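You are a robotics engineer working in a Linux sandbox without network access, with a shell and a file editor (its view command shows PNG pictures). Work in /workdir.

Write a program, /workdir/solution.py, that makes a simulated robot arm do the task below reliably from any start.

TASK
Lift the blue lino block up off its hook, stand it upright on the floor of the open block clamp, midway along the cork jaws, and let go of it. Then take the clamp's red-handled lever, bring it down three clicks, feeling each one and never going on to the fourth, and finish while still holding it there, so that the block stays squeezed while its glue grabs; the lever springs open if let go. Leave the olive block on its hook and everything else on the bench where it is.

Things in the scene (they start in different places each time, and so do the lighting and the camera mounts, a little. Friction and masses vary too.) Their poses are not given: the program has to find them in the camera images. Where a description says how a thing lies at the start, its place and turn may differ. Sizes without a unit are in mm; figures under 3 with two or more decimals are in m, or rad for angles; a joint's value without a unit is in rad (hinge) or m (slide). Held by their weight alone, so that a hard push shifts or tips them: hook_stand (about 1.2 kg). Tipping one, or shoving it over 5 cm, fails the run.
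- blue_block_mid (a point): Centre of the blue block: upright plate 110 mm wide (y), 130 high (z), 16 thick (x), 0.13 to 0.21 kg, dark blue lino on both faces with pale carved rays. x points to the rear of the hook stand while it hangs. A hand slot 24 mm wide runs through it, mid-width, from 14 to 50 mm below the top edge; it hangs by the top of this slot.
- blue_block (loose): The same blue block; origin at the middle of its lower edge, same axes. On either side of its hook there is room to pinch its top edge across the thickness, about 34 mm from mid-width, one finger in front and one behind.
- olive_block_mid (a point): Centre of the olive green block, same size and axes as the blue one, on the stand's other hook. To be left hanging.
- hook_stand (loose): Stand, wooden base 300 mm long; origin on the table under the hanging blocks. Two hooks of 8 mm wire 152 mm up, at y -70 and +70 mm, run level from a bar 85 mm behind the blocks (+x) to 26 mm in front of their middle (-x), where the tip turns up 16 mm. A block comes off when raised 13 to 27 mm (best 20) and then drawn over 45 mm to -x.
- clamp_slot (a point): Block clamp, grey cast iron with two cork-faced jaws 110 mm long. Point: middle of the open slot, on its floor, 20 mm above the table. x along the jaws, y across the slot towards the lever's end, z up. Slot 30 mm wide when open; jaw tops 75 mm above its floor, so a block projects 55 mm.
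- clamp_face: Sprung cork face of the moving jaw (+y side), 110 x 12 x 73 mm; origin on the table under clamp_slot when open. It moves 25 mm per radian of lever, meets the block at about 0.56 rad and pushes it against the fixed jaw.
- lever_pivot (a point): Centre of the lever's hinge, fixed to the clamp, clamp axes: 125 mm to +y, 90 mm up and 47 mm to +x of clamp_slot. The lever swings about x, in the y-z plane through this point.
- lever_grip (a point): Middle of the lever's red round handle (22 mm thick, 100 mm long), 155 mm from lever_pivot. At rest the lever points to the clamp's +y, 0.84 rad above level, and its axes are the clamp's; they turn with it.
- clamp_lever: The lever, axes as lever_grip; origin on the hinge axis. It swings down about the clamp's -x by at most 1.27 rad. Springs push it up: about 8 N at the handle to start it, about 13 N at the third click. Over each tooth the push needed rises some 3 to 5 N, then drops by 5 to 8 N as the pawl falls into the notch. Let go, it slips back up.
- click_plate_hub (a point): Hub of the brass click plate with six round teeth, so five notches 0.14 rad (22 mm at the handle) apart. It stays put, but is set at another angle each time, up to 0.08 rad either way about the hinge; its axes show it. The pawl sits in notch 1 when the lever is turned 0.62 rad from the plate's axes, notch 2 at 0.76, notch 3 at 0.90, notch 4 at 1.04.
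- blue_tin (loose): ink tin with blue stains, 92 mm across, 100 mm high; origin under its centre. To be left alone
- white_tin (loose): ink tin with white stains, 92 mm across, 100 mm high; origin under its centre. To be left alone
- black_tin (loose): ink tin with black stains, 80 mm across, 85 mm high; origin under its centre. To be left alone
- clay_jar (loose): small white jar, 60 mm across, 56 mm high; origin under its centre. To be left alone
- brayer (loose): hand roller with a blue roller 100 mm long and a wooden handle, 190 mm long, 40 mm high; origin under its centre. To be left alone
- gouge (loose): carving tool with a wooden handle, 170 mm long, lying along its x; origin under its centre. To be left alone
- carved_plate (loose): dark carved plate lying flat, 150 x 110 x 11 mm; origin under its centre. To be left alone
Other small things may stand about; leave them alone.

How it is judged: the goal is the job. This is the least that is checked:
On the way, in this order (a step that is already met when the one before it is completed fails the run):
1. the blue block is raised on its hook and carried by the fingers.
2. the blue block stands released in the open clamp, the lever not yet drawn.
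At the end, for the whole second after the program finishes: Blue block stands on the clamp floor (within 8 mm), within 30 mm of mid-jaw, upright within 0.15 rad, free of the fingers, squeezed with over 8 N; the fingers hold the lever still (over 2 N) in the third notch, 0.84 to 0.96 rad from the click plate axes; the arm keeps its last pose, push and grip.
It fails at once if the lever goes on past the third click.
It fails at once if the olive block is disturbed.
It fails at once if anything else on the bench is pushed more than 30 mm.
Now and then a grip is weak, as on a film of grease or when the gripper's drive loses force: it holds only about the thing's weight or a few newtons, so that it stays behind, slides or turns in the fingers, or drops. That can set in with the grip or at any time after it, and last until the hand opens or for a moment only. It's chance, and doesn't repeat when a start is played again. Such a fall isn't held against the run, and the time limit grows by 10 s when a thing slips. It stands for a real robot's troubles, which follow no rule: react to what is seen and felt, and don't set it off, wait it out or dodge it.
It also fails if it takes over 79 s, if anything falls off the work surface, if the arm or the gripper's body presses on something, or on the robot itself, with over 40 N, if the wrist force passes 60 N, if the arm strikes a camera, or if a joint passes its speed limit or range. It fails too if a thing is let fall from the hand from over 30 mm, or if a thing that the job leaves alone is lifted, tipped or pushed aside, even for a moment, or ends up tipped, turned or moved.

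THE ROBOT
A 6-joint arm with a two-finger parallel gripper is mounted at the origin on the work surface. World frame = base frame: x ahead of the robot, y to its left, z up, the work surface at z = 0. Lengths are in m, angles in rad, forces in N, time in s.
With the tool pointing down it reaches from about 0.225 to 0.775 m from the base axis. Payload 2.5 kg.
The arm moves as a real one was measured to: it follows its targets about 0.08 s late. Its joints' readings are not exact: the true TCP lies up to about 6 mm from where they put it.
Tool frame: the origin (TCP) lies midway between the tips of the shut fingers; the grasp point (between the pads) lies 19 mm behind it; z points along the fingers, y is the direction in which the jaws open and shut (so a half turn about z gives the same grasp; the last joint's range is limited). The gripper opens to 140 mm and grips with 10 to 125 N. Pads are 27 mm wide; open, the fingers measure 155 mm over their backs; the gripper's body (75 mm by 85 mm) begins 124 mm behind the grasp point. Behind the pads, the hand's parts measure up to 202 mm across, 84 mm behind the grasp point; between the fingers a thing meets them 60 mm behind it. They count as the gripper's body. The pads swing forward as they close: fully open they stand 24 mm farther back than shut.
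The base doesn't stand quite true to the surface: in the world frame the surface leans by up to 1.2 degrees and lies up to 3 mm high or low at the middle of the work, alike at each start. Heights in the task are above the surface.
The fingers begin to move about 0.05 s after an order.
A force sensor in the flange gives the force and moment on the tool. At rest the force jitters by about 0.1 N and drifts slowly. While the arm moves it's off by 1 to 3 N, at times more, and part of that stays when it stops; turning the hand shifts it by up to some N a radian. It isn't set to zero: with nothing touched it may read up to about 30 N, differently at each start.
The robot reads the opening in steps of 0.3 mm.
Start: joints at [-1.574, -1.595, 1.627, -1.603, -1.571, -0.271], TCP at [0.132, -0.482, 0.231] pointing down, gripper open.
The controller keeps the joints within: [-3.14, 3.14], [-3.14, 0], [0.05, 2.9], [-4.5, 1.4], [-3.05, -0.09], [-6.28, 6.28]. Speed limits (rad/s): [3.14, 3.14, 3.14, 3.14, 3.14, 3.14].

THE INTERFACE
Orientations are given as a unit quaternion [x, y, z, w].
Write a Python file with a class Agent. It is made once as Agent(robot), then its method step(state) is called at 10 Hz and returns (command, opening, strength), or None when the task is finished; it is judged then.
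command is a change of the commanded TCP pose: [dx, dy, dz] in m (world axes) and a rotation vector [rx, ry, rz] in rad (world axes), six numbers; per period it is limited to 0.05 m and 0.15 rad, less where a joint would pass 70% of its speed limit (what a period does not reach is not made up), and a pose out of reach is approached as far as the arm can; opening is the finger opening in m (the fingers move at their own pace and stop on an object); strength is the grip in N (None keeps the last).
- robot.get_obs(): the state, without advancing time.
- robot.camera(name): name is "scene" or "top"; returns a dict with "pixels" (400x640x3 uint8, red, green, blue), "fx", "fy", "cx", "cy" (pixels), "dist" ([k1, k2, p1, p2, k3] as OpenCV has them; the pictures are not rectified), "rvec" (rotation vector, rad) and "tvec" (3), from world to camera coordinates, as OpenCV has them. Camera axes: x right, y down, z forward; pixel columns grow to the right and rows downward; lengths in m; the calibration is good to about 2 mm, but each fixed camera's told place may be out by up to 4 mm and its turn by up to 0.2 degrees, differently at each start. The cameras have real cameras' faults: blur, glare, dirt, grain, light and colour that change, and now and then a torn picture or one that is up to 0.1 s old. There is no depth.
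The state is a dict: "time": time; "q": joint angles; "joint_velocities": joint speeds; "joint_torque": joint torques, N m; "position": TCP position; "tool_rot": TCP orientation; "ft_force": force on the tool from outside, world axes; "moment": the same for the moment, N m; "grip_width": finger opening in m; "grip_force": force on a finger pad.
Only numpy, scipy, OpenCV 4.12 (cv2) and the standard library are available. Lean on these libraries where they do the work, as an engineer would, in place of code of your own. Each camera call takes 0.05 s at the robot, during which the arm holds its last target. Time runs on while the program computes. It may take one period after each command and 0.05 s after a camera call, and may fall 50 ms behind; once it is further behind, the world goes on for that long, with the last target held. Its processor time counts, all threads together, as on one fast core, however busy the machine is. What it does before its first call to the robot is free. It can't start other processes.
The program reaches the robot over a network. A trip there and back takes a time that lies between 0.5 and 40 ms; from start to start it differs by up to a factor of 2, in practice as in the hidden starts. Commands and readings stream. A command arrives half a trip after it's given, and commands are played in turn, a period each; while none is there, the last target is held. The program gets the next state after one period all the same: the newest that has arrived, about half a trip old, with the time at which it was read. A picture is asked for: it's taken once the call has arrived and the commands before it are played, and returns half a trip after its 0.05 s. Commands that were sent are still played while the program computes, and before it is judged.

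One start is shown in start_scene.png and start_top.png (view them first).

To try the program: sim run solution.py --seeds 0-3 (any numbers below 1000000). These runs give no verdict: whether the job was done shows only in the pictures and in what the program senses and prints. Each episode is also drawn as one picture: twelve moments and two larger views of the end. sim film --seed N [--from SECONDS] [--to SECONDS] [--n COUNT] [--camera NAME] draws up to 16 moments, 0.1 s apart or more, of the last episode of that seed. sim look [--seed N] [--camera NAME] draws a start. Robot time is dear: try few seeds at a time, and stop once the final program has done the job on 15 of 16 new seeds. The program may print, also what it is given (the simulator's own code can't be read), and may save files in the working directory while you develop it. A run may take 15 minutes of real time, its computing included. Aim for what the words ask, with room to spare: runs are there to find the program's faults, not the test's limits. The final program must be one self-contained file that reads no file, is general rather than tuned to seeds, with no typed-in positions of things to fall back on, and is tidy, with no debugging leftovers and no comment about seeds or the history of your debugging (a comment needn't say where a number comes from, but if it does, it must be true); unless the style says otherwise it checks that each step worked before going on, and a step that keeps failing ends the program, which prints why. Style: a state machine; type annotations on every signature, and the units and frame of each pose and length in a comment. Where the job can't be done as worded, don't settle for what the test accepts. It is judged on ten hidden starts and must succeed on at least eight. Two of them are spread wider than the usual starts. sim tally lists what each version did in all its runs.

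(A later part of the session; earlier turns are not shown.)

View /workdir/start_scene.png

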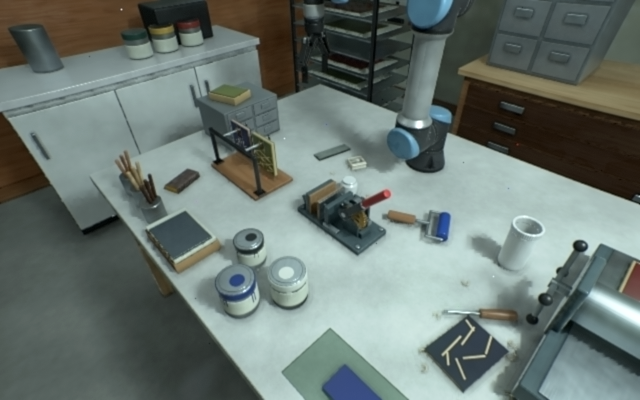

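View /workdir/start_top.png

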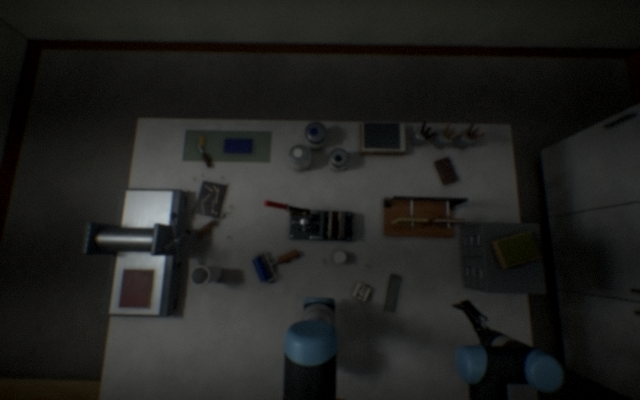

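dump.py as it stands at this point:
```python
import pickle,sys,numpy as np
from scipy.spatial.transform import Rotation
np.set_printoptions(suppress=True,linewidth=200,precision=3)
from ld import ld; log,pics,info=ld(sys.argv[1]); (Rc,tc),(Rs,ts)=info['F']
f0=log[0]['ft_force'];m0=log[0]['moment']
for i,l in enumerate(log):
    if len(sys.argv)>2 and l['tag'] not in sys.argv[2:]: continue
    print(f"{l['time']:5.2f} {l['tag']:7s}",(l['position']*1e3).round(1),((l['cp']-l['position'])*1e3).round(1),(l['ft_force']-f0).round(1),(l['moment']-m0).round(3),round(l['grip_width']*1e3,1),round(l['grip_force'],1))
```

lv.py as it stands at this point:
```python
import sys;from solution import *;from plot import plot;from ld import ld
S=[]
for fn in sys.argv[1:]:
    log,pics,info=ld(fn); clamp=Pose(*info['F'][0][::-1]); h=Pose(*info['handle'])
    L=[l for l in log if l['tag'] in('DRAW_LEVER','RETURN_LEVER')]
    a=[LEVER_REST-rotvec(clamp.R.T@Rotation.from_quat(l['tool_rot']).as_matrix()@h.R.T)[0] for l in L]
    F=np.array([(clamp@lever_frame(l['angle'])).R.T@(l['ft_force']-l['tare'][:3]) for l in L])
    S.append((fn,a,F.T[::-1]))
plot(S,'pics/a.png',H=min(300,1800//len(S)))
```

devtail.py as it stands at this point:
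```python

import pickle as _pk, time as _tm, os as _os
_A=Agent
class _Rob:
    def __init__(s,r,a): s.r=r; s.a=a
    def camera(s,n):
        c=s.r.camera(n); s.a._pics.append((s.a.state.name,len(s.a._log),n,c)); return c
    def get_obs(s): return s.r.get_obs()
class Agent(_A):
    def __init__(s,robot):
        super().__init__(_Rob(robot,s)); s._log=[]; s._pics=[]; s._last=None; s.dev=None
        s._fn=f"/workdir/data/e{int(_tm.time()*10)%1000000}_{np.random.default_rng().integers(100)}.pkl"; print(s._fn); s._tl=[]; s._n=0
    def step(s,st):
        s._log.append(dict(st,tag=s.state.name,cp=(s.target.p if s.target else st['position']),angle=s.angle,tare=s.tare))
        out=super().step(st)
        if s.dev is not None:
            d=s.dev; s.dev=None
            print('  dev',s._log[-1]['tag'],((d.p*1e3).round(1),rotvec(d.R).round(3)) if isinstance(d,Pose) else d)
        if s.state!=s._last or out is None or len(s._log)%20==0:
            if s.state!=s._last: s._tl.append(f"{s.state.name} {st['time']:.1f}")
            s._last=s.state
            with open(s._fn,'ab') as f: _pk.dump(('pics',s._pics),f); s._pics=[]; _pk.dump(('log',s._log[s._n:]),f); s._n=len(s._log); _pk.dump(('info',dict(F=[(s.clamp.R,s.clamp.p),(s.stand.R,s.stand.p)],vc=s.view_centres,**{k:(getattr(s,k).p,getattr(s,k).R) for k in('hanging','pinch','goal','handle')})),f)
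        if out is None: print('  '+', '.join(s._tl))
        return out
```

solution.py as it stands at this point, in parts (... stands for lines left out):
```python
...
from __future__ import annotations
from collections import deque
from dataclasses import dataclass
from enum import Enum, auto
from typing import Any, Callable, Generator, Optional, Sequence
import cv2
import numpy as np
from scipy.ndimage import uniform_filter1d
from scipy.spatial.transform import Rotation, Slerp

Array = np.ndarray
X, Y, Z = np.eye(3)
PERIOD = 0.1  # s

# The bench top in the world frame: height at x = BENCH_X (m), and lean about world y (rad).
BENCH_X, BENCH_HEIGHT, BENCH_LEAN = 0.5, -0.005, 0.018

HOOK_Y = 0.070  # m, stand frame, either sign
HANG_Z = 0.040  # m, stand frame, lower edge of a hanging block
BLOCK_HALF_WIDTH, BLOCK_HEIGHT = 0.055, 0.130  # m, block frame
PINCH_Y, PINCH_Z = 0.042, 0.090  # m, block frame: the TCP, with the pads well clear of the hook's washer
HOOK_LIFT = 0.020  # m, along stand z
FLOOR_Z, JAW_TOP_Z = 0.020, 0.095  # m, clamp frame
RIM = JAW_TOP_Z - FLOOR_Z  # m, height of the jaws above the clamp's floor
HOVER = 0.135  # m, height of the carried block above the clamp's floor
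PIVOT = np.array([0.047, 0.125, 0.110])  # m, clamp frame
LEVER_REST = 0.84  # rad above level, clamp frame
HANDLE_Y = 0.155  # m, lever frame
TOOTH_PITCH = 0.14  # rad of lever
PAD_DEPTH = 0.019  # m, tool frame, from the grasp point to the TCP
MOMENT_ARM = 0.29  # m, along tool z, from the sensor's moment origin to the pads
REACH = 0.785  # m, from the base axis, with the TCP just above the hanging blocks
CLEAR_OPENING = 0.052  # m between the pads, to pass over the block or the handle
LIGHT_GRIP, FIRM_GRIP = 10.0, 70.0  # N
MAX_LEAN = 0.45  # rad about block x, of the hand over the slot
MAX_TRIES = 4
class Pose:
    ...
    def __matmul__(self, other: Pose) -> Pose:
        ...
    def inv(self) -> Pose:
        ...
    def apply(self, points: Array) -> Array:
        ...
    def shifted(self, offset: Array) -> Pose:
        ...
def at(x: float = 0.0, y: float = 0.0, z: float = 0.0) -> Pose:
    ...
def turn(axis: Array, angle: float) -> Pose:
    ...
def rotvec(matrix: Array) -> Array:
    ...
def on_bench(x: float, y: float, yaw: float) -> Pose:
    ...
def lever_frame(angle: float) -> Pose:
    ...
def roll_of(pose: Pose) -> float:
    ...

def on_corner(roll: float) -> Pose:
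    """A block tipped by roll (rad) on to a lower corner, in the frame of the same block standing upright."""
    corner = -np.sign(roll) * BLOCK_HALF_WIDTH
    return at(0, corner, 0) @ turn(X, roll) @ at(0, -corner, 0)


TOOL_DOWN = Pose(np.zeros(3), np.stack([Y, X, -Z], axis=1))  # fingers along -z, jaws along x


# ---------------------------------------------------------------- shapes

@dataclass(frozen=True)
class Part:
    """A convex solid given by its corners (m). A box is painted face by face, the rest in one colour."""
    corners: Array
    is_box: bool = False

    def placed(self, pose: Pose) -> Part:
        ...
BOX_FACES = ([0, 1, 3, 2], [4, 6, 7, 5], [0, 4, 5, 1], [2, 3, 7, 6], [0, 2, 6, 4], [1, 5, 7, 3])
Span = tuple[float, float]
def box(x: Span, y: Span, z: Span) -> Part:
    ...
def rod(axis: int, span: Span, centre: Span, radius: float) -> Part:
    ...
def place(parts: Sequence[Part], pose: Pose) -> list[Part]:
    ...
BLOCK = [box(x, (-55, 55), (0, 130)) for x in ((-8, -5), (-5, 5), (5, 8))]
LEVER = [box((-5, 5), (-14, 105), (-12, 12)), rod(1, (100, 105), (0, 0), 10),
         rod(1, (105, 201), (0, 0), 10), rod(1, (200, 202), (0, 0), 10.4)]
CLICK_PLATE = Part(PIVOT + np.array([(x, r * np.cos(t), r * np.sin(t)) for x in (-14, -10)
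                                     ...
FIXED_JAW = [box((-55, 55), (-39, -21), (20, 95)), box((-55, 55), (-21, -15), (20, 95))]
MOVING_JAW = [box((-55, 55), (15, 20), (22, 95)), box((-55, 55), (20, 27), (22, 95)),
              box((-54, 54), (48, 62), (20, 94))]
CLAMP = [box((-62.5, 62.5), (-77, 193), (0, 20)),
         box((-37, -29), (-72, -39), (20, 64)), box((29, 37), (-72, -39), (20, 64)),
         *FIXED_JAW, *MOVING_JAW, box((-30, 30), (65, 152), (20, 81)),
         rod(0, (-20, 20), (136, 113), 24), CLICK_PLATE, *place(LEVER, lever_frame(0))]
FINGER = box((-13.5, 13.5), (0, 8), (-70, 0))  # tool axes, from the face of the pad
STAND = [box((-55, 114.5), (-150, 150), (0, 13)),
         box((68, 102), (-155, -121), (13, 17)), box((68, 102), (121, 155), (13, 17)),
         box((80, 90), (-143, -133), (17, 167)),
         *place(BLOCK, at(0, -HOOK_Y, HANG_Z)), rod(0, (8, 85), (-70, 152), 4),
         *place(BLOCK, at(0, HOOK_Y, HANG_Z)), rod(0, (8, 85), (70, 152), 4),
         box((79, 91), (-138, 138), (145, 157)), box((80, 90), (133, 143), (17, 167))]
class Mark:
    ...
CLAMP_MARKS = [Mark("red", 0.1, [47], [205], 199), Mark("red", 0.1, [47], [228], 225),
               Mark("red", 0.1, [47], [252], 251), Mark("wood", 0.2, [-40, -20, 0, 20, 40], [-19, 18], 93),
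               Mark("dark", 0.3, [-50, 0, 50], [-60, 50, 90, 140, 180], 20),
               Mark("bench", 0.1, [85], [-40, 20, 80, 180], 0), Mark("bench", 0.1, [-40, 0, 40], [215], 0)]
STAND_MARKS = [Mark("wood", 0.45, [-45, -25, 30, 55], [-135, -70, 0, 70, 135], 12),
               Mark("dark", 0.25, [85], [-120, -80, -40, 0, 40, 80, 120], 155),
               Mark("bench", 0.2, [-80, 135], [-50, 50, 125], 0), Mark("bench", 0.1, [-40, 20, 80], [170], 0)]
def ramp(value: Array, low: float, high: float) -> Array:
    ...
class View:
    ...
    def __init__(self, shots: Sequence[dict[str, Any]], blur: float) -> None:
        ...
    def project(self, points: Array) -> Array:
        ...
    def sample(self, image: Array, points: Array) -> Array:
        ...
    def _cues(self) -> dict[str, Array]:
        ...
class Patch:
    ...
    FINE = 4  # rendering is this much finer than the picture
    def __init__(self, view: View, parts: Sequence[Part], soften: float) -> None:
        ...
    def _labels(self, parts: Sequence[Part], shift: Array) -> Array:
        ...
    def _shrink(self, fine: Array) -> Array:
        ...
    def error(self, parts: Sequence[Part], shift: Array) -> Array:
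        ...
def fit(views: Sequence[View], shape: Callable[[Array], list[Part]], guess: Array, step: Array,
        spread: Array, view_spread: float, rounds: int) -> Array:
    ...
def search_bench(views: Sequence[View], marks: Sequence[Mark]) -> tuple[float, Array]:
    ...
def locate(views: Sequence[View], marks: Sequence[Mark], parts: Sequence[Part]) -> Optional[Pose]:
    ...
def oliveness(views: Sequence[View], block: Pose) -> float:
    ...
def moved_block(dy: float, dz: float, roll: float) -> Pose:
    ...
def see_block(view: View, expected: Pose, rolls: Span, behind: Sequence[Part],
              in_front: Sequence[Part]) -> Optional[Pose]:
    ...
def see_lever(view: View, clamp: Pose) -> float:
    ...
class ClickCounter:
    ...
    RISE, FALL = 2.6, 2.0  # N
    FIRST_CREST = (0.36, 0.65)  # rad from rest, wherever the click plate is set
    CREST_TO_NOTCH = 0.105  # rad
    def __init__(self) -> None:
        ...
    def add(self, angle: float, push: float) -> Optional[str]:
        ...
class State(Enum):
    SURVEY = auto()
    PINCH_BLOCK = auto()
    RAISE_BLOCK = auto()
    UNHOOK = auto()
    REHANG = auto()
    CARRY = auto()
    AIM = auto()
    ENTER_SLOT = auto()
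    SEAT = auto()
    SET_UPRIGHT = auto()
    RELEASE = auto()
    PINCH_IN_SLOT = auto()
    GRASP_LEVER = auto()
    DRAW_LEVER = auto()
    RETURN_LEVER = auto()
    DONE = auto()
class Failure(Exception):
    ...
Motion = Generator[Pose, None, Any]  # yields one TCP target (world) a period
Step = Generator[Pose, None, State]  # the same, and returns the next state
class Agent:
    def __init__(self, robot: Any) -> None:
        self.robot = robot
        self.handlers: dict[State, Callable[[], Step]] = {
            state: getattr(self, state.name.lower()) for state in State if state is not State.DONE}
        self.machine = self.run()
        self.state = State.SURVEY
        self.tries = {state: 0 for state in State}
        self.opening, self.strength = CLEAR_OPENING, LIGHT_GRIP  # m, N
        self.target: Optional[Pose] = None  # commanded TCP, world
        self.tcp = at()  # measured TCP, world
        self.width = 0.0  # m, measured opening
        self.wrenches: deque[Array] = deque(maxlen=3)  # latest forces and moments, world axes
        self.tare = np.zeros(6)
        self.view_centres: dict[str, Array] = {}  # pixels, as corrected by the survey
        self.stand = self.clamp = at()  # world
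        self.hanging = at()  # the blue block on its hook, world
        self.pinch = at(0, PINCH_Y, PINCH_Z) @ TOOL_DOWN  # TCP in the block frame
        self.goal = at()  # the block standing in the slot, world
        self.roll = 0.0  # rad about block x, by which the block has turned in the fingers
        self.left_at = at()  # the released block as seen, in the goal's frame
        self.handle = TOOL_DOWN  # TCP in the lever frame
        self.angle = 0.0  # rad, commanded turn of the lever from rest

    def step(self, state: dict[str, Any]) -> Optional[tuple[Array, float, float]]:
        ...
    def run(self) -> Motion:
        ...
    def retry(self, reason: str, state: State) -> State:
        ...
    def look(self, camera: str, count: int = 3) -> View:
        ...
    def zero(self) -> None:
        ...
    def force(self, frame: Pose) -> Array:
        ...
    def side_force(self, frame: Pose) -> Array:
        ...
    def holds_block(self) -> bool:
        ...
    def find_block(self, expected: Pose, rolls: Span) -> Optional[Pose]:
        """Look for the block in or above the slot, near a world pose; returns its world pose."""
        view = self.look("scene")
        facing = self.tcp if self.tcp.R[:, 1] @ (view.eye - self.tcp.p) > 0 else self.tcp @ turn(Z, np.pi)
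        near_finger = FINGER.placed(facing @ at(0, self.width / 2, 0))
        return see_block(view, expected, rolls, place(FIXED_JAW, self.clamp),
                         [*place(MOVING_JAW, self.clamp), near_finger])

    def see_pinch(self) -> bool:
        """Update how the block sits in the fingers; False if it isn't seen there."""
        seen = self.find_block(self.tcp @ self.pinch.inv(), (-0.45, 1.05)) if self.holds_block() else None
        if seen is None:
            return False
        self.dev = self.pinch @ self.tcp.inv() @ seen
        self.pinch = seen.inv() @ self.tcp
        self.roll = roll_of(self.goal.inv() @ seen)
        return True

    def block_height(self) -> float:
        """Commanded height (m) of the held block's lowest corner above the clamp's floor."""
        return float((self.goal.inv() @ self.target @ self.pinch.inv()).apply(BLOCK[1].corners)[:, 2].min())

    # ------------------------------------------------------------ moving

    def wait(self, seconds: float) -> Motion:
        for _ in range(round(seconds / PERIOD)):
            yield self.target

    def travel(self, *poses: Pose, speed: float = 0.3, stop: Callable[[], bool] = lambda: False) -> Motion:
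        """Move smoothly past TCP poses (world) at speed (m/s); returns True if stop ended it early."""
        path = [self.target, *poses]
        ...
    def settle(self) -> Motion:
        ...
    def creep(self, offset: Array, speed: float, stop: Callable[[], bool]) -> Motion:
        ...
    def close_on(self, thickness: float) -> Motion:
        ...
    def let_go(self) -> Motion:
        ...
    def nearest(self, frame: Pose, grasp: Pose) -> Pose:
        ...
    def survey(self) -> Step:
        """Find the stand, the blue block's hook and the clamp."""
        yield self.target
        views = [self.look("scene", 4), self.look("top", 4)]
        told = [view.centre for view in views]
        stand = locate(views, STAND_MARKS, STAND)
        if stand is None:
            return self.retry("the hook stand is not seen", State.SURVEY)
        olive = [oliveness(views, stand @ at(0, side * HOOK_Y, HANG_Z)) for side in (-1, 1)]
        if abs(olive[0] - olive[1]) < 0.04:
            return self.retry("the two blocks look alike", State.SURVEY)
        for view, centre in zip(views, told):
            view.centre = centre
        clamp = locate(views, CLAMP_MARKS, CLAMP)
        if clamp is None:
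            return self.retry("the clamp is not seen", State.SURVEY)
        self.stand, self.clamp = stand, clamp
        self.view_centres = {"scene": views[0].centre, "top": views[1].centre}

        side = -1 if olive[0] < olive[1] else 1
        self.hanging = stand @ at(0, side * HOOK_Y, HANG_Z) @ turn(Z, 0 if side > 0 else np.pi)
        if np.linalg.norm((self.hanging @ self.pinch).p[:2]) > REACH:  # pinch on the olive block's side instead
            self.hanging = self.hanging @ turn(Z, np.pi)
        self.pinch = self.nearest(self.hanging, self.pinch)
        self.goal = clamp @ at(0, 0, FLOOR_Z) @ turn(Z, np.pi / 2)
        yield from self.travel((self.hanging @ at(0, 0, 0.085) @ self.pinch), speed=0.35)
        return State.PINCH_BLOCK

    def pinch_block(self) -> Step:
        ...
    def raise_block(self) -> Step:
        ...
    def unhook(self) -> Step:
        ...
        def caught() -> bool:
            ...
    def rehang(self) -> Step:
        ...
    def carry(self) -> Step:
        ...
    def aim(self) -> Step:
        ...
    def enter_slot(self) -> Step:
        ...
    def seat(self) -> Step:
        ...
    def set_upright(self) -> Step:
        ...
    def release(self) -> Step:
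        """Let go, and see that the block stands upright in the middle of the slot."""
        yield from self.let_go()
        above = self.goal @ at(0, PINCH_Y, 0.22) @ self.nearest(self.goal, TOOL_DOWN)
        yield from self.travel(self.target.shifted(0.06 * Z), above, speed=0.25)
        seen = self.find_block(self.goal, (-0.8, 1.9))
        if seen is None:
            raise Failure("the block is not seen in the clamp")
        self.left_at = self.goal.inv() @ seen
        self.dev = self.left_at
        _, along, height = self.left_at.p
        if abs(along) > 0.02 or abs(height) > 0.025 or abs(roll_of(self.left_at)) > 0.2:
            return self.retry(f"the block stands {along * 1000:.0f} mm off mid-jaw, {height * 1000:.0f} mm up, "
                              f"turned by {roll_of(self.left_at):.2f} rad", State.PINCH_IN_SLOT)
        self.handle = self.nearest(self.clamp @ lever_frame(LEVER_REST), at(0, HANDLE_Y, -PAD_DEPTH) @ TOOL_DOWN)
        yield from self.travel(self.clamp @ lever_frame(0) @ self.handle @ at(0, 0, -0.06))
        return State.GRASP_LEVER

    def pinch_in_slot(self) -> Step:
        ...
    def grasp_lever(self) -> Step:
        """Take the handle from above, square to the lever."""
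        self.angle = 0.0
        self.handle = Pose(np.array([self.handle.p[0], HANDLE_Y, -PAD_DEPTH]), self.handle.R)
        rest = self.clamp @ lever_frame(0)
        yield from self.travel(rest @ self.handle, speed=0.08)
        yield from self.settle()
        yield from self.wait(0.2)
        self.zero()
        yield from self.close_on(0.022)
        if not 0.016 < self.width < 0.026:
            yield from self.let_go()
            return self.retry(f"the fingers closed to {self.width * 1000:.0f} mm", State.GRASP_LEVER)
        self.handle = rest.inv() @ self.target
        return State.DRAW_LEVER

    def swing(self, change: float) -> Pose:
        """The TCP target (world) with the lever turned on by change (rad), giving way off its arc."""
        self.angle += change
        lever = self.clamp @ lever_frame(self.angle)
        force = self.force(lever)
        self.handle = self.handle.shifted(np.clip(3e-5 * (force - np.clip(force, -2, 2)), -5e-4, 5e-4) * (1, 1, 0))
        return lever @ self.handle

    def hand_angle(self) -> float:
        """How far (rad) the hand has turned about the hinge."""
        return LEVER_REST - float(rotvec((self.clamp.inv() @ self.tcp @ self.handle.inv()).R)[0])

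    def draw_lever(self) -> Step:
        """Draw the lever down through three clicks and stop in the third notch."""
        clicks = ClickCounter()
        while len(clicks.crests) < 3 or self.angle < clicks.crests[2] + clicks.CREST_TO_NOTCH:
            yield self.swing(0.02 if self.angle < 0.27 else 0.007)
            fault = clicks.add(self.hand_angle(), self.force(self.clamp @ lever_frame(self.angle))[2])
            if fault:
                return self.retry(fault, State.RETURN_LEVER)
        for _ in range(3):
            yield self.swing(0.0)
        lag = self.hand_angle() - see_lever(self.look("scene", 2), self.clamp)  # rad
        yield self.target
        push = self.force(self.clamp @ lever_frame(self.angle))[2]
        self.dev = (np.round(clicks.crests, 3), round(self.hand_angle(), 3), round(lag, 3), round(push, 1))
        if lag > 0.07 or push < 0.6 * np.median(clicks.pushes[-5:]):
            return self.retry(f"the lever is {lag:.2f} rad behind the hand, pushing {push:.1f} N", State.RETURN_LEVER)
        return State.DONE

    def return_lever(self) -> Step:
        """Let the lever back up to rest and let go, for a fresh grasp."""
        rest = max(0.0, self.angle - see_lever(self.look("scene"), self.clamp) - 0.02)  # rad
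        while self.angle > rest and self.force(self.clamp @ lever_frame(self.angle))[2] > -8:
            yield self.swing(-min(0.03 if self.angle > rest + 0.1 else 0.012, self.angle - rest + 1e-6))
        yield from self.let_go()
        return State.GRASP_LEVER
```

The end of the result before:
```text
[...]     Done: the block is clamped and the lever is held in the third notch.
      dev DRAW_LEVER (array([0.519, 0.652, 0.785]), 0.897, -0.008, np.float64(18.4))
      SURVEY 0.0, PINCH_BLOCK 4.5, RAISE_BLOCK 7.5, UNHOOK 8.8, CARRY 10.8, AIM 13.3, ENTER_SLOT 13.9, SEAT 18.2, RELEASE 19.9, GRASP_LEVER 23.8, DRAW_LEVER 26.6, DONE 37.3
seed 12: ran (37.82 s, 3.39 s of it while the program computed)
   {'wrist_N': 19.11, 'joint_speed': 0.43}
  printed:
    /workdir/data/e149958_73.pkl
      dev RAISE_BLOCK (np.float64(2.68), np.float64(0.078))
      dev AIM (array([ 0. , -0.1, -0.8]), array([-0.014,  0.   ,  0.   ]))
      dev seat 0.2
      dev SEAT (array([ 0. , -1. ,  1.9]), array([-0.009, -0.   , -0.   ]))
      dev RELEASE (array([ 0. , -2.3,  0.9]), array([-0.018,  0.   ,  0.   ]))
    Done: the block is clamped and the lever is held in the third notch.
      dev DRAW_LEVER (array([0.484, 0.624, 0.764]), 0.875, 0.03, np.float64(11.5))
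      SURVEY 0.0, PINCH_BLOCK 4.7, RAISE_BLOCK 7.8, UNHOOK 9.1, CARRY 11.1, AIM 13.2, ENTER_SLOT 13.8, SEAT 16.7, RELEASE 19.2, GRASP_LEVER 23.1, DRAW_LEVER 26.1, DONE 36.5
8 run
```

```bash
cd /workdir; cat > e3.py <<'E'
exec(open('ed.py').read())
rep("BENCH_LEAN = 0.5, -0.005,","BENCH_LEAN = 0.5, -0.006,")
between("    def see_pinch(","    def block_height(",'''    def see_pinch(self) -> bool:
        """Update how the block sits in the fingers; False if it isn't seen there."""
        expected = self.tcp @ self.pinch.inv()
        seen = self.find_block(expected, (-0.45, 1.05)) if self.holds_block() else None
        if seen is None:
            return False
        pads = self.pinch.apply(-PAD_DEPTH * Z)  # m, block frame
        error = seen.apply(pads) - expected.apply(pads)  # m, world
        if abs(roll_of(expected.inv() @ seen)) < 0.1 and abs(error[2]) < 0.014:
            # It hasn't slipped, so its height is known, and that fixes its place along the line of sight.
            sight = seen.apply(BLOCK_HEIGHT / 2 * Z) - self.eye
            seen = seen.shifted(-error[2] / sight[2] * sight)
        self.dev = expected.inv() @ seen
        self.pinch = seen.inv() @ self.tcp
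        self.roll = roll_of(self.goal.inv() @ seen)
        return True

''')
rep("(view.eye - self.tcp.p)","(self.eye - self.tcp.p)")
rep("        self.stand = self.clamp = at()  # world\n","        self.eye = np.zeros(3)  # m, world, the scene camera\n        self.stand = self.clamp = at()  # world\n")
rep("self.stand, self.clamp = stand, clamp","self.stand, self.clamp, self.eye = stand, clamp, views[0].eye")
open('solution.py','w').write(s)
s=open('devtail.py').read()
rep("        if out is None: print(","""        if FAULT and out is not None:
            tag,delay,dur,op=FAULT
            if s.state.name==tag and not hasattr(s,'_t0'): s._t0=len(s._log)+delay
            if hasattr(s,'_t0') and s._t0<=len(s._log)<s._t0+dur:
                if out[1]>.03: s._t0=-1e9
                else: out=(out[0],op,10.)
        if out is None: print(""")
open('devtail.py','w').write(s)
E
python3 e3.py; cat > go.sh <<'E'
n=dev$RANDOM.py; (cat solution.py; echo "FAULT=${2:-None}"; cat devtail.py) > $n; (echo "== $1 $2"; sim run $n --seeds $1 | sed 's/peaks.*limit)://; s/np.float64//g; s/array//g; s/ \+/ /g' ) > $n.out; cat $n.out | tee -a runs.txt; rm $n $n.out
E
bash go.sh 11-11 "('CARRY',8,3,.0161)"; bash go.sh 5-5 "('RAISE_BLOCK',0,999,.0162)";  bash go.sh 6-6 "('DRAW_LEVER',50,2,.0225)"
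```

```text
== 11-11 ('CARRY',8,3,.0161)
seed 11: ran (13.36 s, 2.41 s of it while the program computed)
 {'wrist_N': 3.43, 'joint_speed': 0.52}
 printed:
 /workdir/data/e150897_20.pkl
 dev RAISE_BLOCK ((3.59), (0.088))
 Gave up in CARRY: the block fell.
 SURVEY 0.0, PINCH_BLOCK 4.4, RAISE_BLOCK 7.4, UNHOOK 8.7, CARRY 10.7
seed 11 drawn, picture: /workdir/pics/film_28_11.png
1 run
== 5-5 ('RAISE_BLOCK',0,999,.0162)
seed 5: ran (44.53 s, 3.36 s of it while the program computed)
 {'wrist_N': 23.39, 'joint_speed': 0.44}
 printed:
 /workdir/data/e151057_88.pkl
 dev RAISE_BLOCK ((0.79), (0.063))
 UNHOOK: the block caught on the hook's tip; going to REHANG.
 dev RAISE_BLOCK ((1.03), (0.083))
 dev AIM (([-2.3, -4.6, 1.7]), ([-0.038, -0. , -0. ]))
 dev seat 2.9
 dev SEAT (([0.3, 0.7, 0.1]), ([-0.002, 0. , 0. ]))
 dev RELEASE (([0. , 0.9, 2.6]), ([-0.008, -0. , -0. ]))
 Done: the block is clamped and the lever is held in the third notch.
 dev DRAW_LEVER (([0.534, 0.668, 0.801]), 0.912, -0.018, (20.2))
 SURVEY 0.0, PINCH_BLOCK 4.5, RAISE_BLOCK 7.6, UNHOOK 8.9, REHANG 10.0, PINCH_BLOCK 12.0, RAISE_BLOCK 13.9, UNHOOK 15.2, CARRY 17.2, AIM 19.8, ENTER_SLOT 20.4, SEAT 23.3, RELEASE 25.6, GRASP_LEVER 29.5, DRAW_LEVER 32.3, DONE 43.2
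seed 5 drawn, picture: /workdir/pics/film_29_5.png
1 run
== 6-6 ('DRAW_LEVER',50,2,.0225)
seed 6: stopped at 31.15 s: the arm or the gripper's body pressed on something with over 40 N (gripper body on clamp_lever_c2) (31.15 s, 3.12 s of it while the program computed)
 {'wrist_N': 20.34, 'joint_speed': 0.43}
 printed:
 /workdir/data/e151521_78.pkl
 dev RAISE_BLOCK ((2.43), (0.104))
 dev AIM (([-5.5, 6.1, -1.2]), ([ 0.028, -0. , 0. ]))
 dev seat -1.0
 dev SEAT (([ 2. , -0.4, 0.7]), ([-0.018, 0. , 0. ]))
 dev RELEASE (([ 0. , 0.3, -0.6]), ([-0.003, -0. , -0. ]))
seed 6 drawn, picture: /workdir/pics/film_30_6.png
1 run
```

```bash
cd /workdir; sed -i 's/len(s._log)%20==0/len(s._log)%20==0 or FAULT/' devtail.py; bash go.sh 6-6 "('DRAW_LEVER',50,999,.0222)"; f=$(ls -t data/e*|head -1); python3 dump.py $f DRAW_LEVER RETURN_LEVER| tr -s ' ' | sed -n 46,85p;  python3 dump.py data/e150897_20.pkl CARRY | tr -s ' '|tail -14; python3 dump.py data/e151057_88.pkl RAISE_BLOCK UNHOOK REHANG | tr -s ' '|head -36
```

View /workdir/pics/film_30_6.png

```text
== 6-6 ('DRAW_LEVER',50,999,.0222)
seed 6: stopped at 31.27 s: the arm or the gripper's body pressed on something with over 40 N (gripper body on clamp_lever_c2) (31.27 s, 3.2 s of it while the program computed)
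 {'wrist_N': 20.34, 'joint_speed': 0.43}
 printed:
 /workdir/data/e152049_30.pkl
 dev RAISE_BLOCK ((2.38), (0.09))
 dev AIM (([-5.5, 6. , -1.2]), ([ 0.028, 0. , -0. ]))
 dev seat -1.0
 dev SEAT (([ 2.1, -0.6, 0.7]), ([-0.02, -0. , 0. ]))
 dev RELEASE (([ 0. , 0.5, -0.5]), ([-0.001, 0. , 0. ]))
 DRAW_LEVER: the push fell to 2.3 N; going to RETURN_LEVER.
seed 6 drawn, picture: /workdir/pics/film_31_6.png
1 run
30.64 DRAW_LEVER [569.1 156.9 137.9] [-0.9 0.9 -2. ] [ -3.3 -11.3 9.8] [-1.707 -0.299 1.583] 18.6 76.7
30.74 DRAW_LEVER [569. 157.1 136.9] [-0.9 0.9 -2. ] [ -2.7 -11.1 10.3] [-1.701 -0.334 1.579] 18.6 76.7
30.84 DRAW_LEVER [569. 157.3 135.9] [-0.9 0.9 -2.1] [ -3.2 -11.4 12. ] [-1.676 -0.017 1.662] 18.6 76.9
30.94 DRAW_LEVER [569. 157.5 134.9] [-0.9 0.9 -2.2] [ -4.7 -12.5 15.6] [-1.666 0.355 1.776] 18.6 77.2
31.04 DRAW_LEVER [569. 157.7 134. ] [-1. 1. -2.4] [ -5.5 -12.5 16.3] [-1.681 0.575 1.855] 18.6 77.3
31.14 DRAW_LEVER [568.9 157.9 132.9] [-1. 0.9 -2.3] [ -3.9 -12.2 10.8] [-1.555 0.052 1.245] 21.4 15.9
10.84 CARRY [ 444.7 -252.1 145.5] [-4. 4. 3.5] [-0.4 -0.2 -2.9] [-0.064 -0.329 -0.095] 14.5 68.0
10.94 CARRY [ 439.5 -247. 150.3] [-6.7 6.8 9.5] [ 0.3 -0.5 -3.6] [-0.023 -0.293 -0.098] 14.5 68.0
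11.04 CARRY [ 431.4 -238.8 161.8] [-8.6 8.7 16.7] [-0.4 1. -1.5] [ 0.004 -0.271 -0.097] 14.5 68.0
11.14 CARRY [ 422.5 -229.7 180.5] [-6.4 6.6 20.6] [-2.2 1.6 -3.8] [ 0.131 -0.154 -0.115] 14.5 68.0
11.24 CARRY [ 415.9 -222.8 202.9] [-5.5 5.7 21.7] [-1.4 -0.3 -2.7] [ 0.074 -0.194 -0.105] 14.5 68.0
11.34 CARRY [ 410.7 -216.4 225.5] [-3. 7.2 17.8] [-0.8 0.7 -0.5] [-0.004 -0.147 -0.102] 14.5 68.0
11.44 CARRY [ 408.6 -208.1 243.5] [ 0.9 9.8 11.4] [-3.6 -0.1 -1.7] [-0.017 -0.089 -0.12 ] 14.5 68.1
11.54 CARRY [ 410.7 -197. 254.4] [ 5. 12.4 4.7] [-2.5 -0.1 -1.8] [-0.02 -0.088 -0.109] 14.5 68.1
11.64 CARRY [ 416.6 -183.4 259. ] [ 6.8 13.4 2.1] [-0.5 -1. -1. ] [-0.136 -0.112 -0.089] 15.8 2.3
11.74 CARRY [ 424.1 -168.9 261.3] [ 7. 13.5 1.8] [ 1.5 -0.2 -0.6] [ 0.019 -0.127 -0.095] 16.1 0.0
11.84 CARRY [ 431.5 -154.5 263.1] [ 6.1 12.3 0.7] [-0.9 -1.3 0.9] [ 0.053 -0.126 -0.079] 16.1 0.0
11.94 CARRY [ 438.1 -141.5 263.7] [ 5.1 11. -0.5] [-0.4 0.1 0.6] [ 0.047 -0.115 -0.055] 10.3 0.0
12.04 CARRY [ 443.5 -129.8 262.9] [ 4.2 9.7 -1.6] [-1.3 0.2 1. ] [ 0.046 -0.103 -0.058] 0.0 0.0
 7.69 RAISE_BLOCK [ 526.8 -467. 124. ] [ 0.1 -0.1 2.1] [ 0.4 -0.1 -1.5] [ 0.129 -0.024 -0.153] 16.1 0.4
 7.79 RAISE_BLOCK [ 526.9 -467. 126.2] [ 0.1 -0. 2.3] [0.7 0. 0.3] [ 0.04 -0.043 -0.114] 16.1 0.0
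 7.89 RAISE_BLOCK [ 527. -467. 128.7] [0.1 0. 2.3] [ 1.4 -0.1 -0.3] [ 0.032 -0.077 -0.13 ] 16.1 0.0
 7.99 RAISE_BLOCK [ 527. -467. 131.2] [ 0. -0. 2.3] [ 1.9 -0.1 -0.8] [ 0.015 -0.1 -0.145] 16.1 0.1
 8.09 RAISE_BLOCK [ 527. -467.1 133.7] [0.1 0. 2.3] [1.6 0.1 0.1] [ 0.066 -0.101 -0.115] 16.1 0.1
 8.19 RAISE_BLOCK [ 527.1 -467. 136.2] [ 0.1 -0. 2.3] [ 1.4 -0.2 -0.4] [ 0.032 -0.103 -0.131] 16.1 0.1
 8.29 RAISE_BLOCK [ 527.1 -467. 138.7] [ 0.1 -0. 2.3] [ 1.6 -0. -0.9] [ 0.002 -0.091 -0.144] 16.1 0.1
 8.39 RAISE_BLOCK [ 527.2 -467. 141.2] [ 0.1 -0. 2.3] [ 2.1 -0.5 -1.1] [ 0.002 -0.154 -0.161] 16.1 0.1
 8.49 RAISE_BLOCK [ 527.3 -467.1 143.3] [-0. 0. 0.2] [ 1.8 0.3 -0.5] [ 0.047 -0.113 -0.126] 16.1 0.1
 8.59 RAISE_BLOCK [ 527.3 -467.1 143.5] [-0. 0.1 -0. ] [ 1.7 0.1 -0.2] [-0.014 -0.141 -0.139] 16.1 0.1
 8.69 RAISE_BLOCK [ 527.2 -467. 143.5] [0. 0. 0.] [ 1.9 -0.2 -0.5] [-0.01 -0.146 -0.146] 16.1 0.2
 8.79 RAISE_BLOCK [ 527.2 -467.1 143.5] [0. 0. 0.] [ 1.7 -0.2 -0.3] [-0.001 -0.143 -0.148] 16.1 0.2
 8.89 RAISE_BLOCK [ 527.2 -467.1 143.5] [0. 0. 0.1] [ 1.8 -0.3 -0.2] [-0.007 -0.141 -0.143] 16.1 0.2
 8.99 UNHOOK [ 526.8 -467. 143.5] [-1.6 0.2 0.1] [ 2.1 -0.3 -0.3] [ 0.029 -0.275 -0.154] 16.1 0.5
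 9.09 UNHOOK [ 525.1 -466.8 143.5] [-1.8 0.1 0.1] [ 1.8 0.4 -0.1] [ 0.088 -0.259 -0.15 ] 16.1 0.4
 9.19 UNHOOK [ 523.1 -466.6 143.6] [-1.9 0.1 0.1] [ 2.5 -0.1 0.1] [ 0.058 -0.274 -0.173] 16.1 0.4
 9.29 UNHOOK [ 521.1 -466.4 143.6] [-1.8 0.1 0.1] [ 1.9 -0.4 0. ] [ 0.066 -0.258 -0.166] 16.1 0.4
 9.39 UNHOOK [ 519.1 -466.3 143.6] [-1.9 0.1 0.1] [ 1.7 -0.2 -0.4] [ 0.051 -0.216 -0.16 ] 16.1 0.4
 9.49 UNHOOK [ 517.2 -466.1 143.7] [-1.9 0.1 0.1] [ 2.7 -0.8 -0.3] [-0.069 -0.53 -0.226] 16.1 1.8
 9.59 UNHOOK [ 516. -466. 143.8] [ 0.6 -0.1 -0. ] [ 2.8 -0.4 -0.7] [ 0.026 -0.656 -0.238] 16.1 3.1
 9.69 UNHOOK [ 517. -466.1 143.7] [ 2.3 -0.3 -0. ] [ 1.6 -0.3 0.3] [ 0.017 -0.073 -0.152] 16.1 0.0
 9.79 UNHOOK [ 519.7 -466.4 143.7] [ 3.6 -0.3 -0.1] [ 1.6 -0.1 -0.3] [ 0.127 -0.05 -0.129] 16.1 0.6
 9.89 UNHOOK [ 523.3 -466.7 143.6] [ 2.6 -0.2 -0. ] [0. 0.5 0.4] [ 0.126 0.05 -0.101] 16.1 0.8
 9.99 UNHOOK [ 525.8 -466.9 143.5] [ 1.4 -0.2 0. ] [ 1.2 -0.2 -0.2] [ 0.096 -0.003 -0.127] 16.1 0.7
10.09 REHANG [ 527.1 -467. 143.2] [ 0.1 0. -1.6] [ 1.1 -0. 0.7] [ 0.058 0.003 -0.131] 16.1 0.7
10.19 REHANG [ 527.2 -467.1 141.4] [-0. 0. -1.9] [ 1.3 -0.3 0.3] [-0.025 -0.051 -0.135] 16.1 0.2
10.29 REHANG [ 527.1 -467.1 139.4] [ 0. 0. -1.8] [ 1.1 -0.5 -0.1] [ 0.008 -0.085 -0.145] 16.1 0.2
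10.39 REHANG [ 527.1 -467.1 137.4] [ 0. 0. -1.9] [ 1.3 -0.5 0.9] [ 0.028 -0.091 -0.149] 16.1 0.2
10.49 REHANG [ 527.1 -467.1 135.4] [ 0. 0. -1.9] [1. 1.1 0.3] [ 0.107 -0.056 -0.102] 16.1 0.2
10.59 REHANG [ 527. -467.1 133.4] [-0. 0. -1.9] [ 1.2 -0.4 0.5] [ 0.027 -0.053 -0.142] 16.1 0.3
10.69 REHANG [ 527. -467.1 131.4] [-0. 0. -1.9] [1.2 0. 0.8] [ 0.048 -0.095 -0.149] 16.1 0.3
10.79 REHANG [ 527. -467.1 129.4] [-0. 0. -1.9] [1.2 0.1 1.2] [ 0.071 -0.065 -0.127] 16.1 0.3
10.89 REHANG [ 526.9 -467.1 127.4] [-0. 0. -1.9] [ 0.9 -0.7 1. ] [ 0.027 -0.082 -0.151] 16.1 0.3
10.99 REHANG [ 526.9 -467.1 125.4] [-0. 0. -1.9] [ 1.3 -0.2 0.9] [ 0.05 -0.069 -0.128] 16.1 0.3
11.09 REHANG [ 526.8 -467. 123.7] [ 0. -0. -0.2] [ 1.6 -0.1 0.4] [ 0.032 -0.096 -0.135] 16.1 0.2
11.19 REHANG [ 526.9 -467.1 123.5] [ 0. 0. -0.] [ 1.8 -0.3 0. ] [ 0.017 -0.122 -0.152] 22.2 0.0
```

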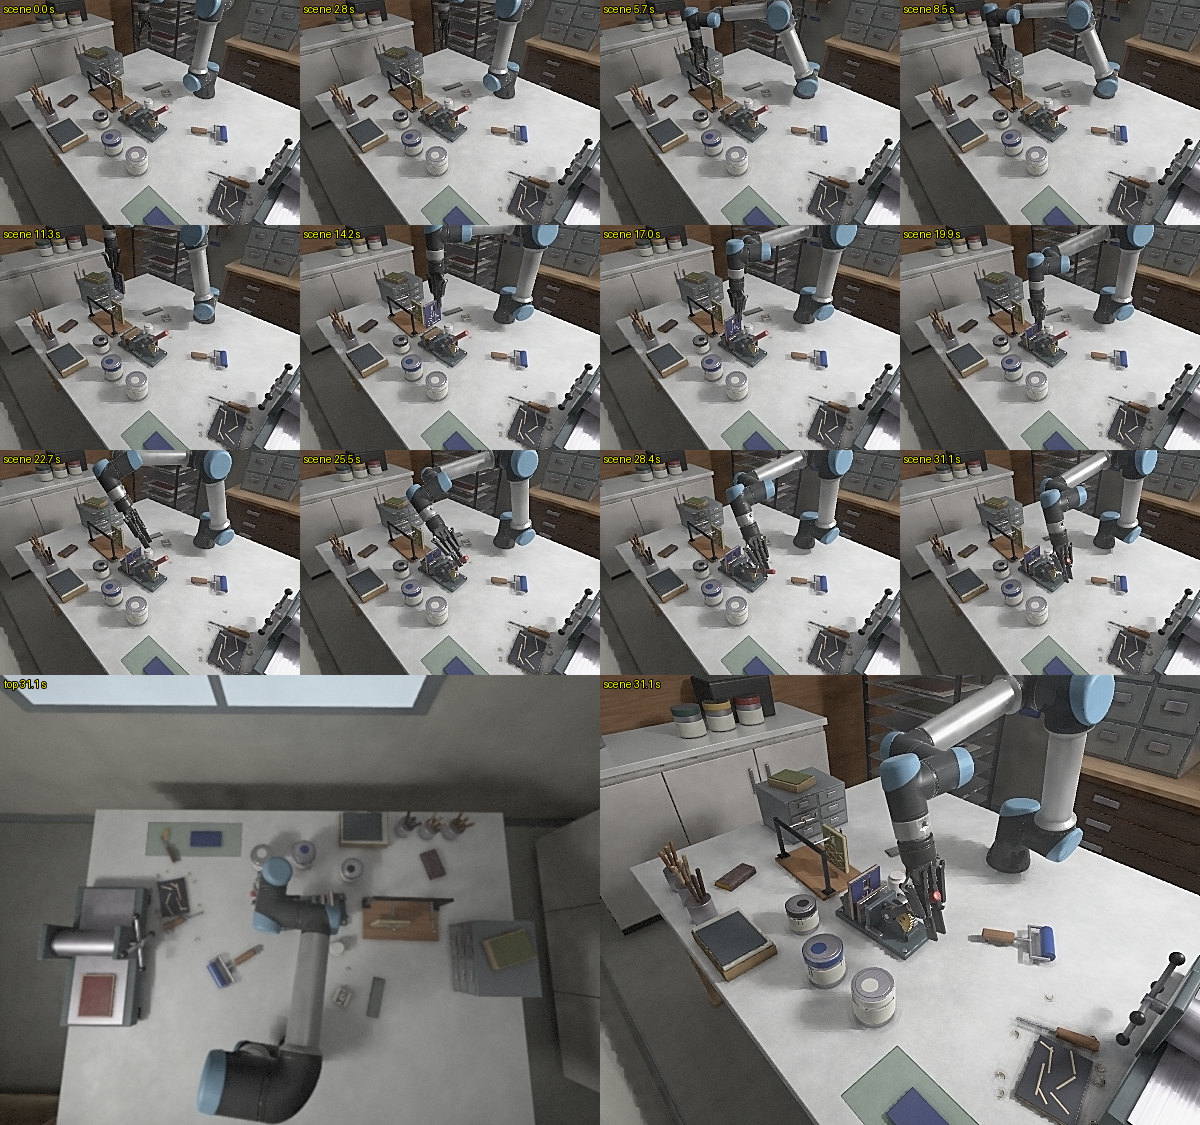

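```bash
cd /workdir; cat > e4.py <<'E'
exec(open('ed.py').read())
rep("""  # fingers along -z, jaws along x
""","""  # fingers along -z, jaws along x
# TCP in the lever frame. The hand is rolled about the handle, towards the robot, so that a handle that
# slips bears on a pad instead of springing up between the fingers and striking the gripper's body.
HANDLE_GRASP = at(0, HANDLE_Y, 0) @ turn(Y, -0.7) @ at(0, 0, -PAD_DEPTH) @ TOOL_DOWN
""")
rep("self.handle = TOOL_DOWN  #","self.handle = HANDLE_GRASP  #")
rep('''        self.handle = self.nearest(self.clamp @ lever_frame(LEVER_REST), at(0, HANDLE_Y, -PAD_DEPTH) @ TOOL_DOWN)
        yield from self.travel(self.clamp @ lever_frame(0) @ self.handle @ at(0, 0, -0.06))
''','''        rest = self.clamp @ lever_frame(0)
        yield from self.travel(rest @ self.nearest(rest, HANDLE_GRASP) @ at(0, 0, -0.07))
''')
rep('''        """Take the handle from above, square to the lever."""
        self.angle = 0.0
        self.handle = Pose(np.array([self.handle.p[0], HANDLE_Y, -PAD_DEPTH]), self.handle.R)
        rest = self.clamp @ lever_frame(0)
        yield from self.travel(rest @ self.handle, speed=0.08)
''','''        """Take the middle of the handle, square to the lever."""
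        self.angle = 0.0
        rest = self.clamp @ lever_frame(0)
        yield from self.travel(rest @ self.nearest(rest, HANDLE_GRASP), speed=0.08)
''')
between("    def swing(","    def hand_angle(",'''    def swing(self, change: float, give: Array) -> Pose:
        """The TCP target (world) with the lever turned on by change (rad).

        The hand gives way to forces off the lever's arc, along the lever axes picked by give.
        """
        self.angle += change
        lever = self.clamp @ lever_frame(self.angle)
        force = self.force(lever)
        self.handle = self.handle.shifted(np.clip(3e-5 * (force - np.clip(force, -2, 2)), -5e-4, 5e-4) * give)
        return lever @ self.handle

    def lever_force(self) -> Array:
        """Force (N) of the lever on the hand, in lever axes: z is the push."""
        return self.force(self.clamp @ lever_frame(self.angle))

    def handle_slips(self) -> bool:
        """A handle that slides between the slanted pads wedges the hand sideways, or the fingers apart."""
        side, _, push = self.lever_force()
        return side > max(7.0, 0.55 * push) or not 0.016 < self.width < 0.026

''')
rep('''            yield self.swing(0.02 if self.angle < 0.27 else 0.007)
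            fault = clicks.add(self.hand_angle(), self.force(self.clamp @ lever_frame(self.angle))[2])
''','''            yield self.swing(0.02 if self.angle < 0.27 else 0.007, X + Y)
            fault = clicks.add(self.hand_angle(), self.lever_force()[2])
            if self.angle > 0.1 and self.handle_slips():
                fault = "the handle slips in the fingers"
''')
rep("side > max(7.0","-side > max(7.0")
rep("yield self.swing(0.0)","yield self.swing(0.0, Y)")
rep("push = self.force(self.clamp @ lever_frame(self.angle))[2]","push = self.lever_force()[2]")
rep("if lag > 0.07 or push <","if lag > 0.07 or self.handle_slips() or push <")
rep("and self.force(self.clamp @ lever_frame(self.angle))[2] > -8:","and self.lever_force()[2] > -8:")
rep("self.angle - rest + 1e-6))","self.angle - rest + 1e-6), Y)")
open('solution.py','w').write(s)
s=open('devtail.py').read()
rep("out=(out[0],op,10.)","out=(out[0],abs(op),70. if op>0 else 10.)")
open('devtail.py','w').write(s)
E
python3 e4.py; bash go.sh 6-6 "('DRAW_LEVER',50,999,.0222)"; f=$(ls -t data/e*|head -1); python3 dump.py $f DRAW_LEVER RETURN_LEVER| tr -s ' ' | sed -n 46,85p; python3 lv.py $f
```

View /workdir/pics/a.png

```text
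== 6-6 ('DRAW_LEVER',50,999,.0222)
seed 6: ran (38.87 s, 3.23 s of it while the program computed)
 {'wrist_N': 36.32, 'joint_speed': 0.44}
 printed:
 /workdir/data/e153067_17.pkl
 dev RAISE_BLOCK ((2.33), (0.094))
 dev AIM (([-5.5, 6.1, -1.2]), ([ 0.028, 0. , -0. ]))
 dev seat -1.0
 dev SEAT (([ 2.5, -1.3, 0.8]), ([-0.022, 0. , -0. ]))
 dev RELEASE (([ 0. , 0.4, -0.6]), ([-0.003, 0. , -0. ]))
 Done: the block is clamped and the lever is held in the third notch.
 dev DRAW_LEVER (([0.528, 0.688, 0.834]), 0.946, 0.036, (11.7))
 SURVEY 0.0, PINCH_BLOCK 4.4, RAISE_BLOCK 7.4, UNHOOK 8.7, CARRY 10.7, AIM 13.4, ENTER_SLOT 14.0, SEAT 16.8, RELEASE 19.4, GRASP_LEVER 23.3, DRAW_LEVER 26.1, DONE 37.5
seed 6 drawn, picture: /workdir/pics/film_32_6.png
1 run
30.68 DRAW_LEVER [580.4 154.2 145.3] [-1.3 1.3 -2.9] [ 1. -8.4 14.4] [-1.814 -1.385 -0.214] 18.6 74.2
30.77 DRAW_LEVER [580.3 154.5 144.2] [-1.3 1.2 -3. ] [ 1.1 -8.9 14.3] [-1.822 -1.39 -0.216] 18.6 74.2
30.88 DRAW_LEVER [580.3 154.8 143.2] [-1.3 1.2 -3. ] [ 1. -8.8 14.8] [-1.787 -1.383 -0.208] 18.6 74.3
30.98 DRAW_LEVER [580.3 155. 142.2] [-1.3 1.2 -3.1] [-1.3 -9.1 16.6] [-1.752 -1.206 -0.17 ] 18.6 74.5
31.07 DRAW_LEVER [580.3 155.2 141.3] [-1.4 1.2 -3.2] [ -5.1 -10.5 19.1] [-1.784 -0.927 -0.102] 18.6 74.8
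31.18 DRAW_LEVER [580.4 155.4 140.5] [-1.6 1.3 -3.4] [ 5.2 -9.1 16.3] [-1.156 -2.692 -1.053] 21.4 15.8
31.27 DRAW_LEVER [580.4 155.5 139.6] [-1.7 1.3 -3.6] [ 3.3 -8.8 16.7] [-1.082 -2.445 -1.078] 22.2 5.8
31.38 DRAW_LEVER [580.3 155.8 138.4] [-1.6 1.2 -3.5] [ 4.3 -7.2 15.9] [-0.987 -2.492 -1.015] 22.2 5.9
31.48 DRAW_LEVER [580.3 156. 137.3] [-1.6 1.2 -3.4] [ 4.6 -7.4 14.6] [-0.968 -2.508 -0.967] 22.2 6.0
31.57 DRAW_LEVER [580.3 156.3 136.2] [-1.6 1.2 -3.4] [ 4.6 -7.6 13.6] [-0.994 -2.442 -0.937] 22.2 5.8
31.68 DRAW_LEVER [580.2 156.5 135.1] [-1.5 1.1 -3.4] [ 5.5 -6.6 13.2] [-0.994 -2.407 -0.915] 22.2 5.7
31.77 DRAW_LEVER [580.2 156.7 134. ] [-1.5 1.1 -3.3] [ 4.9 -7. 13. ] [-0.969 -2.308 -0.842] 22.2 5.6
31.88 DRAW_LEVER [580.2 157. 132.8] [-1.4 1. -3.2] [ 4.9 -6.4 13.2] [-0.955 -2.172 -0.788] 22.2 5.4
31.98 DRAW_LEVER [580.2 157.1 131.7] [-1.4 1.1 -3.2] [ 4.7 -6.2 12.7] [-0.946 -2.098 -0.771] 22.2 5.2
32.08 DRAW_LEVER [580.2 157.3 130.6] [-1.4 1.1 -3.1] [ 4.9 -6.2 13.6] [-0.955 -1.975 -0.723] 22.2 5.0
32.17 DRAW_LEVER [580.1 157.5 129.5] [-1.3 1. -3.1] [ 4.3 -5.8 12.2] [-0.966 -1.889 -0.698] 22.2 4.9
32.27 DRAW_LEVER [580.1 157.7 128.3] [-1.3 1. -3. ] [ 4.3 -6.6 11.8] [-1.001 -1.803 -0.689] 22.2 4.7
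32.38 DRAW_LEVER [580.1 157.9 127.2] [-1.3 1. -3. ] [ 3.8 -6.1 12.5] [-0.988 -1.716 -0.658] 22.2 4.6
32.48 DRAW_LEVER [580.1 158. 126.1] [-1.3 1. -2.9] [ 4.7 -5.6 11.4] [-0.989 -1.672 -0.64 ] 22.2 4.6
32.58 DRAW_LEVER [580.1 158.1 125. ] [-1.2 1. -2.9] [ 4.7 -5.6 10.6] [-1.011 -1.631 -0.634] 22.2 4.6
32.67 DRAW_LEVER [580. 158.3 123.9] [-1.2 1. -2.8] [ 4.8 -6.2 10.6] [-1.043 -1.525 -0.603] 22.2 4.5
32.77 DRAW_LEVER [580. 158.4 122.7] [-1.2 0.9 -2.7] [ 4.3 -5.8 10.9] [-1.04 -1.496 -0.625] 22.2 4.6
32.88 DRAW_LEVER [580.1 158.5 121.8] [-1.3 1. -2.9] [ 3.2 -5.1 13.3] [-0.879 -1.666 -0.532] 22.2 4.6
32.98 DRAW_LEVER [580.3 158.7 121.1] [-1.5 0.9 -3.3] [ 3.4 -5.5 14.3] [-0.763 -2.076 -0.508] 22.2 5.0
33.08 DRAW_LEVER [580.5 158.8 120.3] [-1.6 0.8 -3.6] [ 3.7 -6.1 16.2] [-0.689 -2.46 -0.507] 22.2 5.6
33.17 DRAW_LEVER [580.6 158.9 119.5] [-1.8 0.8 -3.9] [ 3.2 -5.2 17. ] [-0.597 -2.814 -0.502] 22.2 6.2
33.27 DRAW_LEVER [580.8 159. 118.8] [-2. 0.8 -4.2] [ 3.5 -6. 19.5] [-0.529 -3.162 -0.51 ] 22.2 6.7
33.38 DRAW_LEVER [580.9 159.1 117.9] [-2.1 0.8 -4.4] [ 3.8 -6.1 20.5] [-0.483 -3.392 -0.532] 22.2 7.0
33.48 DRAW_LEVER [580.8 159.2 116.8] [-2.1 0.8 -4.3] [ 6.2 -5. 18.4] [-0.479 -3.493 -0.515] 22.2 7.2
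33.58 DRAW_LEVER [580.8 159.3 115.6] [-2. 0.8 -4.3] [ 6.2 -4.7 17.8] [-0.471 -3.411 -0.482] 22.2 7.1
33.67 DRAW_LEVER [580.8 159.4 114.4] [-1.9 0.8 -4.1] [ 5.5 -4.8 16.6] [-0.505 -3.225 -0.43 ] 22.2 6.8
33.77 DRAW_LEVER [580.8 159.4 113.2] [-1.8 0.7 -4. ] [ 6.2 -4.3 16.6] [-0.515 -3.051 -0.413] 22.2 6.5
33.88 DRAW_LEVER [580.8 159.5 112.1] [-1.7 0.7 -3.9] [ 6.2 -5.3 16.6] [-0.561 -2.911 -0.409] 22.2 6.3
33.98 DRAW_LEVER [580.8 159.5 110.9] [-1.7 0.7 -3.8] [ 5.4 -4.2 16.2] [-0.557 -2.706 -0.39 ] 22.2 6.0
34.08 DRAW_LEVER [580.8 159.6 109.7] [-1.7 0.7 -3.7] [ 5.1 -4.7 15.4] [-0.604 -2.535 -0.373] 22.2 5.7
34.17 DRAW_LEVER [580.8 159.6 108.5] [-1.6 0.7 -3.7] [ 5. -5.4 14.3] [-0.676 -2.415 -0.372] 22.2 5.4
34.27 DRAW_LEVER [580.8 159.6 107.4] [-1.6 0.7 -3.6] [ 5.1 -4.9 14.1] [-0.678 -2.29 -0.364] 22.2 5.2
34.38 DRAW_LEVER [580.8 159.7 106.2] [-1.5 0.7 -3.5] [ 4.4 -4.4 14.1] [-0.674 -2.169 -0.346] 22.2 5.1
34.48 DRAW_LEVER [580.8 159.7 105.1] [-1.5 0.7 -3.4] [ 4.2 -4. 13.5] [-0.696 -2.052 -0.338] 22.2 4.9
34.58 DRAW_LEVER [580.8 159.7 103.9] [-1.5 0.7 -3.4] [ 3.6 -4.6 13.4] [-0.749 -1.948 -0.325] 22.2 4.8
```

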